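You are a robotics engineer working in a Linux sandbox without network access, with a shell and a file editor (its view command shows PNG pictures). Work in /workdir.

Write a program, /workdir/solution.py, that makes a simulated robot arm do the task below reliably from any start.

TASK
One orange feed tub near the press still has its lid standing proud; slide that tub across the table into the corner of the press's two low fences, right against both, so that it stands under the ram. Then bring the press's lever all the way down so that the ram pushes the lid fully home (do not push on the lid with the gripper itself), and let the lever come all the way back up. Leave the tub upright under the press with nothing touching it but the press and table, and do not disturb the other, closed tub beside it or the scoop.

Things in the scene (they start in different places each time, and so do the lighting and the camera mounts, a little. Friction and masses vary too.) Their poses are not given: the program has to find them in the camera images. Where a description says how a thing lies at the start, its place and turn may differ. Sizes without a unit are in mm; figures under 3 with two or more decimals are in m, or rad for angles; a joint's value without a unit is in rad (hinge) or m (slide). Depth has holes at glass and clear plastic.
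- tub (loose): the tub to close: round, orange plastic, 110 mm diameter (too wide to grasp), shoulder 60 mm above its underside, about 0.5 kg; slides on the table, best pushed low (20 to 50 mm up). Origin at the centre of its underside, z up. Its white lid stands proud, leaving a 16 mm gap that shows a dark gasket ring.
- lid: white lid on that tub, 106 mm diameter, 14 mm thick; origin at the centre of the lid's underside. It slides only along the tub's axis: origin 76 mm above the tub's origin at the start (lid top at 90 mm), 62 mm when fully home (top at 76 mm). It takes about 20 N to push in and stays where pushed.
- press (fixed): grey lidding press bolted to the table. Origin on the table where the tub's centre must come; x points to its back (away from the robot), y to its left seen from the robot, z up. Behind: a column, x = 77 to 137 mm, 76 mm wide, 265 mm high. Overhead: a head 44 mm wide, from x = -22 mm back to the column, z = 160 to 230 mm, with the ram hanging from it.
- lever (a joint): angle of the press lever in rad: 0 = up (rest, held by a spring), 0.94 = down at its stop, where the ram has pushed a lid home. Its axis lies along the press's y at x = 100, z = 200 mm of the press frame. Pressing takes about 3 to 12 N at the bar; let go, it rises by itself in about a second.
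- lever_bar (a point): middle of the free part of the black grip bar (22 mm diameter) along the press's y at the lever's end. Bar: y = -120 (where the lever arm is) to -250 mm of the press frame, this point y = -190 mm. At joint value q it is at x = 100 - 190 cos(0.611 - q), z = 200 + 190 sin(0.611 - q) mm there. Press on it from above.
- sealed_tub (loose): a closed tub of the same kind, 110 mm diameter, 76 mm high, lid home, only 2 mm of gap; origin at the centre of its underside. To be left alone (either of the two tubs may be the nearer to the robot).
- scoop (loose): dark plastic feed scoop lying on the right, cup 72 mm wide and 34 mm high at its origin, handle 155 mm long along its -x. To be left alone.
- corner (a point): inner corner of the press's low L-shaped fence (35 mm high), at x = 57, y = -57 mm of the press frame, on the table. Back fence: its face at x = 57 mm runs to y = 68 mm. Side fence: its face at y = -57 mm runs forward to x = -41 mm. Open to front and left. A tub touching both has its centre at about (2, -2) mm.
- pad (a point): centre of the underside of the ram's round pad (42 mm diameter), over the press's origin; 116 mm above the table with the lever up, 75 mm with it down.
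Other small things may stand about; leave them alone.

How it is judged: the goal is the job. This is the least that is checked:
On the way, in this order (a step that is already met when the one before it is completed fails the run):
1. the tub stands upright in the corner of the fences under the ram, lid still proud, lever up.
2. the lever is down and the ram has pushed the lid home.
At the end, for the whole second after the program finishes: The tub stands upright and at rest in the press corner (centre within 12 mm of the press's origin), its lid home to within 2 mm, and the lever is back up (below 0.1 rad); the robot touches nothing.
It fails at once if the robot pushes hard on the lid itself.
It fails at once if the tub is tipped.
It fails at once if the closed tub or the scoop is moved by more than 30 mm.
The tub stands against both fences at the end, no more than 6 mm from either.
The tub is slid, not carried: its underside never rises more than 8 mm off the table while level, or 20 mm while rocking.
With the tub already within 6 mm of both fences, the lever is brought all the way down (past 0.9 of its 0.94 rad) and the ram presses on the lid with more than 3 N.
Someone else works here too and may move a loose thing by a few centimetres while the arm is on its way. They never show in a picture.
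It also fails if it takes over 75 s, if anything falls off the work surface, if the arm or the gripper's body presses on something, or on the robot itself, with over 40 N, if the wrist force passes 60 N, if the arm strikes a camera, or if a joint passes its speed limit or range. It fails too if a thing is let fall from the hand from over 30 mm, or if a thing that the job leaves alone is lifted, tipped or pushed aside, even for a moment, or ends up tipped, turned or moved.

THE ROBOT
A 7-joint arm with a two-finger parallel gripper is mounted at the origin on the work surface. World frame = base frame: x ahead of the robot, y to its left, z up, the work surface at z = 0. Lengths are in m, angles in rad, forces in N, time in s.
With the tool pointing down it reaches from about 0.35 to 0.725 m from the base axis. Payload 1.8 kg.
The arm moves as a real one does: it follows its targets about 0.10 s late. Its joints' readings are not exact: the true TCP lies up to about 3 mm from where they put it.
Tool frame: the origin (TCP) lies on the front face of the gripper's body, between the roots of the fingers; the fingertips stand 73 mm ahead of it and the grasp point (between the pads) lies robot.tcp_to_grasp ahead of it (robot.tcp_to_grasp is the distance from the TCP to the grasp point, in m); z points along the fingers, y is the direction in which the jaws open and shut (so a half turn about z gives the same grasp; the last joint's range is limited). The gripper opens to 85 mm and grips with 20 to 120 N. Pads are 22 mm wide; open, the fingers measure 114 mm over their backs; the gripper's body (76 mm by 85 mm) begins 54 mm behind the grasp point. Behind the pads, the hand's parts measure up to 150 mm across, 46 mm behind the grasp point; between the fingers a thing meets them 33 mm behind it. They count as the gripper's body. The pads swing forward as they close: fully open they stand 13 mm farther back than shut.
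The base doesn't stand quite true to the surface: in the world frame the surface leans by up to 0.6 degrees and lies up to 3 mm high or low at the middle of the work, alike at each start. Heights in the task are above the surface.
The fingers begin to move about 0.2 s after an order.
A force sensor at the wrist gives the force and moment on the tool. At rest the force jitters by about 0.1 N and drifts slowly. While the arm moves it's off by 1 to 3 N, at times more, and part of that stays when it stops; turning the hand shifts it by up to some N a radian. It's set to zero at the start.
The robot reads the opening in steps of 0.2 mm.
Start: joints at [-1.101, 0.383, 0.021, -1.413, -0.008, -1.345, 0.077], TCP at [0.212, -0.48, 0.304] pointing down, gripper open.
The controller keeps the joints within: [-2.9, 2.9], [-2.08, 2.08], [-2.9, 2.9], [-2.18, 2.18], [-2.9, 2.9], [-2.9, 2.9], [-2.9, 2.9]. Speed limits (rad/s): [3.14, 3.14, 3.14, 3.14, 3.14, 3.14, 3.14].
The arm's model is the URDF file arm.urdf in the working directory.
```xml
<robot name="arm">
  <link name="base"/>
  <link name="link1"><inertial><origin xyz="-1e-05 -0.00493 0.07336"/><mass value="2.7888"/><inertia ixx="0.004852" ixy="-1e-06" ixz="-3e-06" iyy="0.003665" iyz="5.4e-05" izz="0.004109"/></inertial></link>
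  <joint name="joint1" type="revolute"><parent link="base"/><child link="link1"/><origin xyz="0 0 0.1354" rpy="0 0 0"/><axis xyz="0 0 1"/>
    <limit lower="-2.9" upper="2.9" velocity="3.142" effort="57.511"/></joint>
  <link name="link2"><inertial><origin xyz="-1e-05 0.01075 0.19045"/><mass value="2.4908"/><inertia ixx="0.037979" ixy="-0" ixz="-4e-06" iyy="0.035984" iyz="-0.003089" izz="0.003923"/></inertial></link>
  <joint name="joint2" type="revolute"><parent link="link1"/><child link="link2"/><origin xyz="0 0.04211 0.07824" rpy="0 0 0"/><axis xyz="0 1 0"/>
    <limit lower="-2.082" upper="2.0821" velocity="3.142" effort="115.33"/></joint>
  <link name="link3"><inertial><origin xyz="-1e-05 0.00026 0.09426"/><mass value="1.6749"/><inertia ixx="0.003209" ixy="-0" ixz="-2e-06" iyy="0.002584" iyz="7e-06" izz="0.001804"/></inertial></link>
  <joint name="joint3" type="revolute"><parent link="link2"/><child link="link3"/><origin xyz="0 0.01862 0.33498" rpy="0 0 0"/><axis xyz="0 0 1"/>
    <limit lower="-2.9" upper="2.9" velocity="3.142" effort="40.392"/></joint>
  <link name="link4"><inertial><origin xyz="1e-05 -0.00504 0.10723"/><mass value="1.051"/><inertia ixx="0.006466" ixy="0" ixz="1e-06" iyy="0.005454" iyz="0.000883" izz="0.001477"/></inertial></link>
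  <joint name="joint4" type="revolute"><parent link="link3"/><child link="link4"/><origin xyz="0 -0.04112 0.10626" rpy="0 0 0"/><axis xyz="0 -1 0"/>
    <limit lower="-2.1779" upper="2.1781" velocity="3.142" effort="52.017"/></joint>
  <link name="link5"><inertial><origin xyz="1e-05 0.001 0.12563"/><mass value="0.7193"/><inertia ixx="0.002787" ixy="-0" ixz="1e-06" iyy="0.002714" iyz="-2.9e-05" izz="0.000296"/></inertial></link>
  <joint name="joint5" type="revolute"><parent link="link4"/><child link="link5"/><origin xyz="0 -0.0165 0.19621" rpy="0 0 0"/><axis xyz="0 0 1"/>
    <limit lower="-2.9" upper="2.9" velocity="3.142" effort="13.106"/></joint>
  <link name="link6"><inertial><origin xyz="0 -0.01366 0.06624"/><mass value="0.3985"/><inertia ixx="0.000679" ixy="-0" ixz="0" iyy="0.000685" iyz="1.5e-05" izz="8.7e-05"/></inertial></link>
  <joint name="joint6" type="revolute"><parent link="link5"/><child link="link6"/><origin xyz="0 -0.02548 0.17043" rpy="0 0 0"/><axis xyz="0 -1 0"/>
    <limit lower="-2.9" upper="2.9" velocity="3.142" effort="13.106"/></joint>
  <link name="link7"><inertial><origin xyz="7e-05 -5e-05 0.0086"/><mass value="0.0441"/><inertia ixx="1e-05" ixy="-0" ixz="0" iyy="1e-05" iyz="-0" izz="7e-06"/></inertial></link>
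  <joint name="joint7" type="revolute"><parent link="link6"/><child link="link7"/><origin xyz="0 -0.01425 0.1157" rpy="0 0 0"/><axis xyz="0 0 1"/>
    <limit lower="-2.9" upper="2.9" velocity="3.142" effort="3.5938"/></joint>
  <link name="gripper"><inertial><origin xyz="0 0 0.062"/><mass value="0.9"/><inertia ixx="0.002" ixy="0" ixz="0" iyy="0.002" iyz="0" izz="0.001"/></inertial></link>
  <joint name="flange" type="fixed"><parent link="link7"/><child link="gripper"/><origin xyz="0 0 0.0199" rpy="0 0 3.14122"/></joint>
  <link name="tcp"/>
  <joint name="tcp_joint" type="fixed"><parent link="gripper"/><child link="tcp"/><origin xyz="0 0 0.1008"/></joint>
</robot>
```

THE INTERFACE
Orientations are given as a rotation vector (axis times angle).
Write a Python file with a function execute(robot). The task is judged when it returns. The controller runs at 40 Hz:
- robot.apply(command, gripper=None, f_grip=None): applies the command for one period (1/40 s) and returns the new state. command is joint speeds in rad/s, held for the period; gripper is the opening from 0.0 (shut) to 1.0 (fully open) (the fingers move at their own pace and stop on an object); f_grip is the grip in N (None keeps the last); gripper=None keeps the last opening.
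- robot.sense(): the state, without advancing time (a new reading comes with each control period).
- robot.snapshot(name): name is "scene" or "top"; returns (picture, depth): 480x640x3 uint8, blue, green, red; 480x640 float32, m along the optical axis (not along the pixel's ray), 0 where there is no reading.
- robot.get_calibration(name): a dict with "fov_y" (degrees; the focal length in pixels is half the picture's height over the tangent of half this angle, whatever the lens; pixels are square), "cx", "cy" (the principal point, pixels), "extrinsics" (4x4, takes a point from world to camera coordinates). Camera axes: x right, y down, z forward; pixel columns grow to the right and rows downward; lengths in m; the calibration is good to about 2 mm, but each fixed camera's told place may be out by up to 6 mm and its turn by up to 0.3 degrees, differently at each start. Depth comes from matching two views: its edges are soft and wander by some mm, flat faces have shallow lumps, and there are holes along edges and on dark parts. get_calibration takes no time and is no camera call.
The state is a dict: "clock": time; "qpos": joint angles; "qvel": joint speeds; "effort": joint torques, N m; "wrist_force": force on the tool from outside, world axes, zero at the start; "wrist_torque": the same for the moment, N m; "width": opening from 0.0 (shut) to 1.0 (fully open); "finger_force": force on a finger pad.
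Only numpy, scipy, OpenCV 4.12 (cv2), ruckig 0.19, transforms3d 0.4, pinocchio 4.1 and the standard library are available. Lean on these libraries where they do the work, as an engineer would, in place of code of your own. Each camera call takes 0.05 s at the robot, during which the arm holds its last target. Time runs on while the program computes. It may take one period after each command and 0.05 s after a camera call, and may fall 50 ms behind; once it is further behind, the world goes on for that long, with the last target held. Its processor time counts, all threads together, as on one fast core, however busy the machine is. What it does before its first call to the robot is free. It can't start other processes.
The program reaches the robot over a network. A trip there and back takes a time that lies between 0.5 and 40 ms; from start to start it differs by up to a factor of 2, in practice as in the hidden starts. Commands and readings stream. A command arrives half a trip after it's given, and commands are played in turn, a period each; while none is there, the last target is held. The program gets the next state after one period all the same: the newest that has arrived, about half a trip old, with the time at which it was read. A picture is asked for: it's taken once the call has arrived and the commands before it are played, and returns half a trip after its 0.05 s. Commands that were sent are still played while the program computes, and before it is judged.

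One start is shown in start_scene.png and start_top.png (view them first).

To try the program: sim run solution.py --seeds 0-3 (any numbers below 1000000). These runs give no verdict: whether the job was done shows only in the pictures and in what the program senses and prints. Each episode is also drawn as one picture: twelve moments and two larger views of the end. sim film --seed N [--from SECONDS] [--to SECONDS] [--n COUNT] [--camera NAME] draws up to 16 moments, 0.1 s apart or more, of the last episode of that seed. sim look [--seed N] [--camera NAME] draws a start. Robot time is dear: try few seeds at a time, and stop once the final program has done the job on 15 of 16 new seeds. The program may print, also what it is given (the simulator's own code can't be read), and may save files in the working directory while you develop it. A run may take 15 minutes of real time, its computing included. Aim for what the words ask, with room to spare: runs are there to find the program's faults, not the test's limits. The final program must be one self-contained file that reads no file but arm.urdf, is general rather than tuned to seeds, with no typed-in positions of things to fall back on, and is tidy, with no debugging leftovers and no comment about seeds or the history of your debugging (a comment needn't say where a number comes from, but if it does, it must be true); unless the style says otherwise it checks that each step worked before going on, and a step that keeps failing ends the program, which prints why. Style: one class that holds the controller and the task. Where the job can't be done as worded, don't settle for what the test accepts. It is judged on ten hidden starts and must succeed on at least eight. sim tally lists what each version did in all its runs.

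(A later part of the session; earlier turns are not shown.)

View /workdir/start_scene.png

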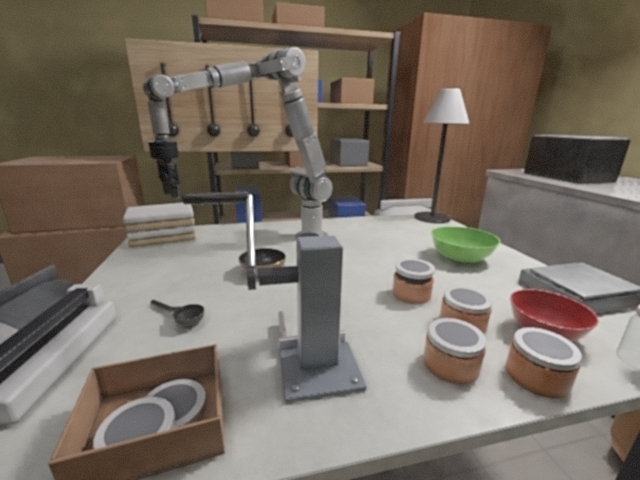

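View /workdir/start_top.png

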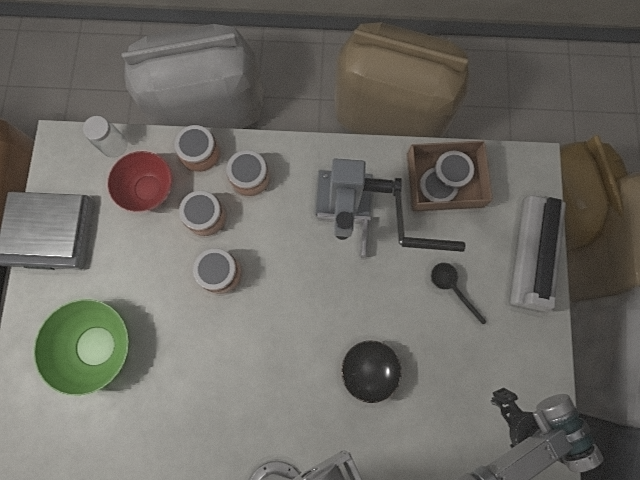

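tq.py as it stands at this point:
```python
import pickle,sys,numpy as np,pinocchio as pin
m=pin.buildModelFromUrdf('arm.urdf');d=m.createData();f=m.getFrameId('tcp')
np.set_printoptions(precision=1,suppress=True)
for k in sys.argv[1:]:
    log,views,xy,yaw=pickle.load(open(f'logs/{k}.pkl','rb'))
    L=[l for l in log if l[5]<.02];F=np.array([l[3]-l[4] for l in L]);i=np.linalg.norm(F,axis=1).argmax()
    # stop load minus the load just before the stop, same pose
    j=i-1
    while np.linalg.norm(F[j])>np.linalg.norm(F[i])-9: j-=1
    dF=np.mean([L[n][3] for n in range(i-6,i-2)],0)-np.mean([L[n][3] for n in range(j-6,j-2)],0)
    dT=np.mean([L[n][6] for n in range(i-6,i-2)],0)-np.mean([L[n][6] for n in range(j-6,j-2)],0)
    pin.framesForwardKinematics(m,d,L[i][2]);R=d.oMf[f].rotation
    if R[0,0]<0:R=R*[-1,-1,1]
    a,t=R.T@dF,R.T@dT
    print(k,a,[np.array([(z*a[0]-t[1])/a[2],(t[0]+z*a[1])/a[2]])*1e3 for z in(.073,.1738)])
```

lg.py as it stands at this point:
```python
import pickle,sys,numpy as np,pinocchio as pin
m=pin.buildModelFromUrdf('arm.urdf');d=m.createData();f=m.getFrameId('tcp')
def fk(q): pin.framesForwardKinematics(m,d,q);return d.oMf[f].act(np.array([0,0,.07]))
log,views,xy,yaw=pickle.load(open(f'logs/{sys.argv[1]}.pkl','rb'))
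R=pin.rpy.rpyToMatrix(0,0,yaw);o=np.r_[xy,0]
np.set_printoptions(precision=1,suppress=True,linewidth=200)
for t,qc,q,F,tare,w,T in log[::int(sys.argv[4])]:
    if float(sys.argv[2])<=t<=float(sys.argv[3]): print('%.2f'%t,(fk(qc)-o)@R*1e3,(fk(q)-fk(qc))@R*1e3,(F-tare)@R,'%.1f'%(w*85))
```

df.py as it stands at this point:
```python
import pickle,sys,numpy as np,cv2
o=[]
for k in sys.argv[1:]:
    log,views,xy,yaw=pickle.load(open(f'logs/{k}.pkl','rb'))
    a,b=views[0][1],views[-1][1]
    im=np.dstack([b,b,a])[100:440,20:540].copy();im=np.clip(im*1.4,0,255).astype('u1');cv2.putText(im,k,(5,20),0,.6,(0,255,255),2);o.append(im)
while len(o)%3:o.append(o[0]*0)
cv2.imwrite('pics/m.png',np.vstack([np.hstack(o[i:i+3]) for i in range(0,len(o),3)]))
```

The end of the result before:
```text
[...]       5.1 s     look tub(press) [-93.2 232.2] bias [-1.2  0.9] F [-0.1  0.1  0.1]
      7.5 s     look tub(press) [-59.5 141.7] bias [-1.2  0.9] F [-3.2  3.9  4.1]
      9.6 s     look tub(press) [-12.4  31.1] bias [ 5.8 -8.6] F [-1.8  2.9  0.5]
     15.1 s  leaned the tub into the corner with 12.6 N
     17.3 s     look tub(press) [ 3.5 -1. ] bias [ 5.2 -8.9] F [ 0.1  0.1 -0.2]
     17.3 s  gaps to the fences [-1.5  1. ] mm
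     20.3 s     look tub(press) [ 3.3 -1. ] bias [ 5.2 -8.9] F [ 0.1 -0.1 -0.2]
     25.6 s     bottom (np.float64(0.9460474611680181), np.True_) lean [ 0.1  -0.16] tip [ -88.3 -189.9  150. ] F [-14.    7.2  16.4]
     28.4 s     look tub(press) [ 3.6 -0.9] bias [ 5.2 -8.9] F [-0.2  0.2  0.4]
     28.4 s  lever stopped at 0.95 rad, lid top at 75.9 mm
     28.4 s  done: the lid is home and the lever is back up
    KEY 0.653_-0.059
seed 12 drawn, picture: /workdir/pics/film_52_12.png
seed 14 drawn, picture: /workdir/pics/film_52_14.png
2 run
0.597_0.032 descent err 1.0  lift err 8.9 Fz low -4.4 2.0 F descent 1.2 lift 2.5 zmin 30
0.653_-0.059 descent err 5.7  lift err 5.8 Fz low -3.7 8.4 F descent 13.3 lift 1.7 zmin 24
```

```bash
cd /workdir; python3 tq.py $(ls logs | sed 's/.pkl//' | grep -v 0.618); python3 lg.py 0.653_-0.059 5 17 5;  python3 df.py 0.597_0.032 0.598_0.017 0.605_-0.082 0.653_-0.059
```

View /workdir/pics/m.png

```text
0.597_0.032 [ -2.1  -1.4 -11.9] [array([-22.9, -16.3]), array([-4.9, -4.5])]
0.598_0.017 [ -1.8  -3.5 -11.3] [array([-10. , -36.9]), array([ 5.7, -5.2])]
0.605_-0.082 [ -2.3  -1.9 -11.3] [array([-21.9, -25.8]), array([-1.7, -8.5])]
0.610_-0.141 [ -2.1  -3.4 -11.7] [array([-15.5, -37.9]), array([ 2.8, -8.3])]
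0.620_-0.056 [ -2.   -3.3 -11.6] [array([-16.2, -35.6]), array([ 1.5, -6.8])]
0.642_-0.057 [ -2.   -3.1 -12. ] [array([-14. , -29.7]), array([ 3., -4.])]
0.653_-0.059 [ -1.3  -3.2 -12. ] [array([-12.2, -31.8]), array([-1.7, -4.8])]
0.655_-0.049 [ -1.7  -2.8 -12.1] [array([-16.2, -30.8]), array([-2.4, -7.5])]
5.08 [-131.4  294.8   25.5] [ 0.3 -0.5  1.1] [-0.1  0.2 -0.2] 59.9
5.41 [-131.4  294.8   25.5] [ 0.2 -0.5  0.8] [-0.2  0.4  0.3] 59.9
5.53 [-130.9  293.4   25.6] [-0.4  1.   0.5] [ 0.   0.  -0.2] 59.9
5.66 [-127.9  285.9   25.7] [-3.5  8.3 -0.3] [-0.2  0.2 -0.5] 59.9
5.78 [-124.2  276.6   25.7] [-3.7  8.6 -1.2] [-1.2 -0.   0.4] 59.9
5.91 [-120.5  267.3   25.8] [-3.1  4.6 -1.8] [-0.5  0.7 -1.1] 59.9
6.03 [-116.8  258.    25.8] [-4.5 10.1 -1.5] [-1.8  3.5 -0.1] 59.9
6.16 [-113.1  248.7   25.7] [-2.9  9.1  0.1] [ 0.3  2.3 -2.3] 59.9
6.28 [-109.5  239.4   25.5] [-3.3  7.   0.2] [-0.9  3.2 -2.9] 59.9
6.41 [-105.8  230.1   25.2] [-2.8  5.7  0.7] [-0.7  2.4 -2.5] 59.9
6.53 [-102.1  220.8   25. ] [-2.4  5.5  1. ] [-0.3  2.8 -2.4] 59.9
6.66 [-98.4 211.5  24.8] [-2.3  6.   1.1] [-0.5  2.3 -1.9] 59.9
6.78 [-94.7 202.2  24.6] [-2.2  6.4  1.3] [-0.7  2.5 -3.6] 59.9
6.91 [-91.  192.9  24.3] [-2.1  6.7  1.6] [-1.2  2.3 -3.1] 59.9
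7.03 [-87.4 183.7  24.1] [-2.2  6.8  2. ] [-1.   2.6 -3.1] 59.9
7.16 [-85.2 178.3  23.9] [-1.3  3.2  1.9] [ 0.1  1.6 -2.5] 59.9
7.28 [-85.1 177.9  23.9] [-0.4  0.4  1. ] [-1.8  3.6  1.8] 59.9
7.41 [-85.1 177.9  24.3] [-0.3  0.3  0.2] [-2.2  4.1  3.8] 59.9
7.72 [-84.9 177.6  24.9] [-0.2  0.6 -0.6] [-3.4  4.5  4.6] 59.9
7.85 [-82.9 172.5  25.7] [-2.3  5.5 -1.6] [-5.1  7.   6.9] 59.9
7.97 [-79.1 163.4  26.6] [-3.4  9.8 -2.3] [-1.8  6.6  2. ] 59.9
8.10 [-75.3 154.2  26.7] [-4.   6.8 -1.8] [-0.6  3.2 -1.1] 59.9
8.22 [-71.4 144.9  26.6] [-4.1  5.8 -1.3] [-0.9  2.7 -2.5] 59.9
8.35 [-67.6 135.7  26.4] [-3.6  5.7 -0.7] [-1.1  2.6 -2.3] 59.9
8.47 [-63.8 126.4  26.2] [-2.8  6.1  0.1] [-1.4  2.3 -2.4] 59.9
8.60 [-60.  117.2  26. ] [-2.4  6.6  0.5] [-1.3  2.1 -2.7] 59.9
8.72 [-56.1 108.   25.7] [-2.2  6.7  0.8] [-0.5  2.4 -2.9] 59.9
8.85 [-52.3  98.7  25.5] [-2.2  6.4  1. ] [-0.9  1.9 -2.7] 59.9
8.97 [-48.5  89.5  25.3] [-2.3  6.4  0.9] [-0.4  2.1 -2.4] 59.9
9.10 [-44.7  80.2  25.1] [-2.6  7.7  0.4] [-1.7  3.1 -2.4] 59.9
9.22 [-40.9  71.2  24.9] [-2.3  8.2  0.4] [-1.3  3.1 -0.9] 59.9
9.35 [-39.1  66.7  24.9] [-0.8  4.1  0.5] [-0.8  3.  -1.7] 59.9
9.47 [-39.   66.5  24.8] [0.1 1.1 0.4] [-1.1  3.2  0. ] 59.9
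9.60 [-39.   66.5  25. ] [0.1 1.1 0.2] [-1.5  3.2  0.6] 59.9
9.91 [-38.7  65.8  25.2] [-0.2  1.8 -0.1] [-1.4  3.5  1.1] 59.9
10.03 [-37.2  62.5  25.5] [-1.4  4.8 -0.7] [-3.8  5.8  3.9] 59.9
10.16 [-35.6  59.1  25.9] [-1.3  4.7 -0.9] [-1.4  4.4  0.8] 59.9
10.28 [-34.1  55.7  26.1] [-1.4  3.4 -0.8] [-1.4  4.3  0.2] 59.9
10.41 [-32.6  52.3  26.1] [-1.7  2.2 -0.6] [-0.8  3.1 -0.8] 59.9
10.53 [-31.   48.8  26. ] [-1.9  1.5 -0.5] [-0.8  3.1 -1. ] 59.9
10.66 [-29.5  45.4  25.9] [-2.   1.  -0.2] [-0.9  2.6 -2.1] 59.9
10.78 [-27.9  42.   25.8] [-1.9  1.4 -0.1] [-1.6  3.  -1.7] 59.9
10.91 [-26.4  38.6  25.6] [-1.8  2.   0.1] [-1.6  3.  -1.6] 59.9
11.03 [-24.9  35.3  25.5] [-1.6  2.2  0.3] [-1.1  2.7 -1.7] 59.9
11.16 [-24.5  34.4  25.4] [-0.9  1.   0.2] [-2.8  3.4 -0.6] 59.9
11.28 [-24.4  32.6  25.5] [-0.8  2.8 -0.1] [-4.1  4.5  0.7] 59.9
11.41 [-24.6  31.   25.8] [-0.5  4.2 -0.6] [-5.2  6.3  2.6] 59.9
11.53 [-25.   29.9  26.3] [-0.   5.2 -1.2] [-6.   7.2  4.2] 59.9
11.66 [-25.5  28.9  26.9] [ 0.5  6.  -2. ] [-6.4  8.   5. ] 59.9
11.78 [-26.1  28.2  27.7] [ 1.1  6.8 -2.7] [-6.1  8.2  4.6] 59.9
11.91 [-26.6  27.4  28.2] [ 1.6  7.6 -3.1] [-5.5  8.2  2.5] 59.9
12.03 [-27.   26.6  28.6] [ 2.   8.4 -3.2] [-5.4  8.2  1.3] 59.9
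12.16 [-27.3  25.8  28.8] [ 2.4  9.1 -3.4] [-4.9  8.8  0.8] 59.9
12.28 [-27.4  25.2  29. ] [ 2.5  9.7 -3.5] [-4.4  9.   0.7] 59.9
12.41 [-27.5  24.7  29.1] [ 2.6 10.2 -3.7] [-4.7  9.1  0.7] 59.9
12.53 [-27.3  24.5  29.3] [ 2.4 10.4 -3.8] [-4.6  9.4  0.6] 59.9
12.66 [-25.8  25.5  29.4] [ 0.9  9.4 -3.9] [-4.5  9.1  0.8] 59.9
12.78 [-24.1  26.5  29.6] [-0.8  8.5 -4. ] [-3.8  8.5 -0.5] 59.9
12.91 [-22.2  27.3  29.5] [-0.9  8.3 -3. ] [-3.3  7.8 -2.2] 59.9
13.03 [-20.4  28.1  29.3] [-2.2  7.6 -2.9] [-4.4  8.3 -1.4] 59.9
13.16 [-18.9  28.9  29.3] [-2.9  7.  -3.1] [-5.6  8.6 -0. ] 59.9
13.28 [-17.7  29.8  29.4] [-3.5  6.3 -3.3] [-6.9  8.4  0.9] 59.9
13.41 [-16.7  30.7  29.6] [-3.9  5.6 -3.5] [-7.3  8.5  0.5] 59.9
13.53 [-15.8  31.4  29.7] [-4.2  5.1 -3.6] [-7.   7.8  0.4] 59.9
13.66 [-14.9  32.1  29.9] [-4.8  4.5 -3.8] [-8.   7.6  0.5] 59.9
13.78 [-14.3  32.7  30.1] [-5.3  4.  -4. ] [-8.5  7.3  0.9] 59.9
13.91 [-13.7  33.2  30.3] [-5.8  3.5 -4.2] [-8.8  6.7  0.8] 59.9
14.03 [-13.3  33.7  30.4] [-6.2  3.1 -4.4] [-9.2  6.7  0.4] 59.9
14.16 [-12.9  34.   30.6] [-6.5  2.7 -4.5] [-9.5  6.2  0.5] 59.9
14.28 [-12.6  34.4  30.7] [-6.8  2.5 -4.6] [-9.9  6.1  0.1] 59.9
14.41 [-12.9  33.8  30.8] [-6.4  3.1 -4.7] [-9.8  5.9  0.4] 59.9
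14.53 [-13.2  33.2  30.9] [-6.1  3.7 -4.9] [-10.   6.   0.] 59.9
14.66 [-13.5  32.5  31. ] [-5.8  4.3 -5. ] [-9.6  6.1  0.2] 59.9
14.78 [-13.8  31.9  31.2] [-5.5  4.9 -5.1] [-9.7  6.   0.1] 59.9
14.91 [-14.2  31.4  31.3] [-5.2  5.5 -5.3] [-9.6  6.5  0.5] 59.9
15.03 [-14.5  30.9  31.5] [-4.8  5.9 -5.5] [-10.1   6.9   0.9] 59.9
15.16 [-14.8  30.6  31.5] [-4.5  6.2 -5.6] [-10.6   7.2   1.5] 59.9
15.28 [-15.8  32.2  30. ] [-3.4  4.5 -4.1] [-10.9   7.4   2.3] 59.9
15.41 [-17.9  35.4  27.1] [-1.4  1.5 -1.5] [-10.    5.4   3.9] 59.9
15.53 [-18.2  35.9  26.5] [-1.2  1.2 -1.2] [-8.8  4.5  4.7] 59.9
15.66 [-19.1  37.2  26.5] [-0.4 -0.1 -1.3] [-8.8  4.5  4.7] 59.9
15.78 [-23.3  43.5  26.5] [ 3.3 -5.9 -1.3] [-4.7  1.4  1.1] 59.9
15.91 [-27.1  49.2  26.5] [  5.3 -10.7   0.2] [-0.3 -1.6 -0.4] 59.9
16.03 [-27.7  50.1  26.5] [ 3.1 -2.4  0.5] [-0.9  0.1 -0.1] 59.9
16.16 [-27.7  50.1  26.9] [3.7 2.3 0.5] [ 0.1 -0.5  0.2] 59.9
16.28 [-27.7  50.1  32.6] [ 0.5  0.3 -4.4] [-0.   0.6 -0.8] 59.9
16.41 [-27.7  50.1  47.4] [ -3.7  -3.1 -12. ] [ 0.2 -0.7 -1. ] 59.9
16.53 [-27.7  50.1  67.2] [ -2.6  -1.4 -14.8] [-0.6  1.  -0.4] 59.9
16.66 [-27.7  50.1  87.2] [ -0.8   0.2 -14.6] [ 0.3  0.6 -0.5] 59.9
16.78 [-27.7  50.1 106.1] [ -0.5   0.3 -13.8] [-0.1  0.2 -0. ] 59.9
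16.91 [-27.7  50.1 117.6] [ 0.2  0.2 -8.4] [-0.5 -0.9  0.9] 59.9
```

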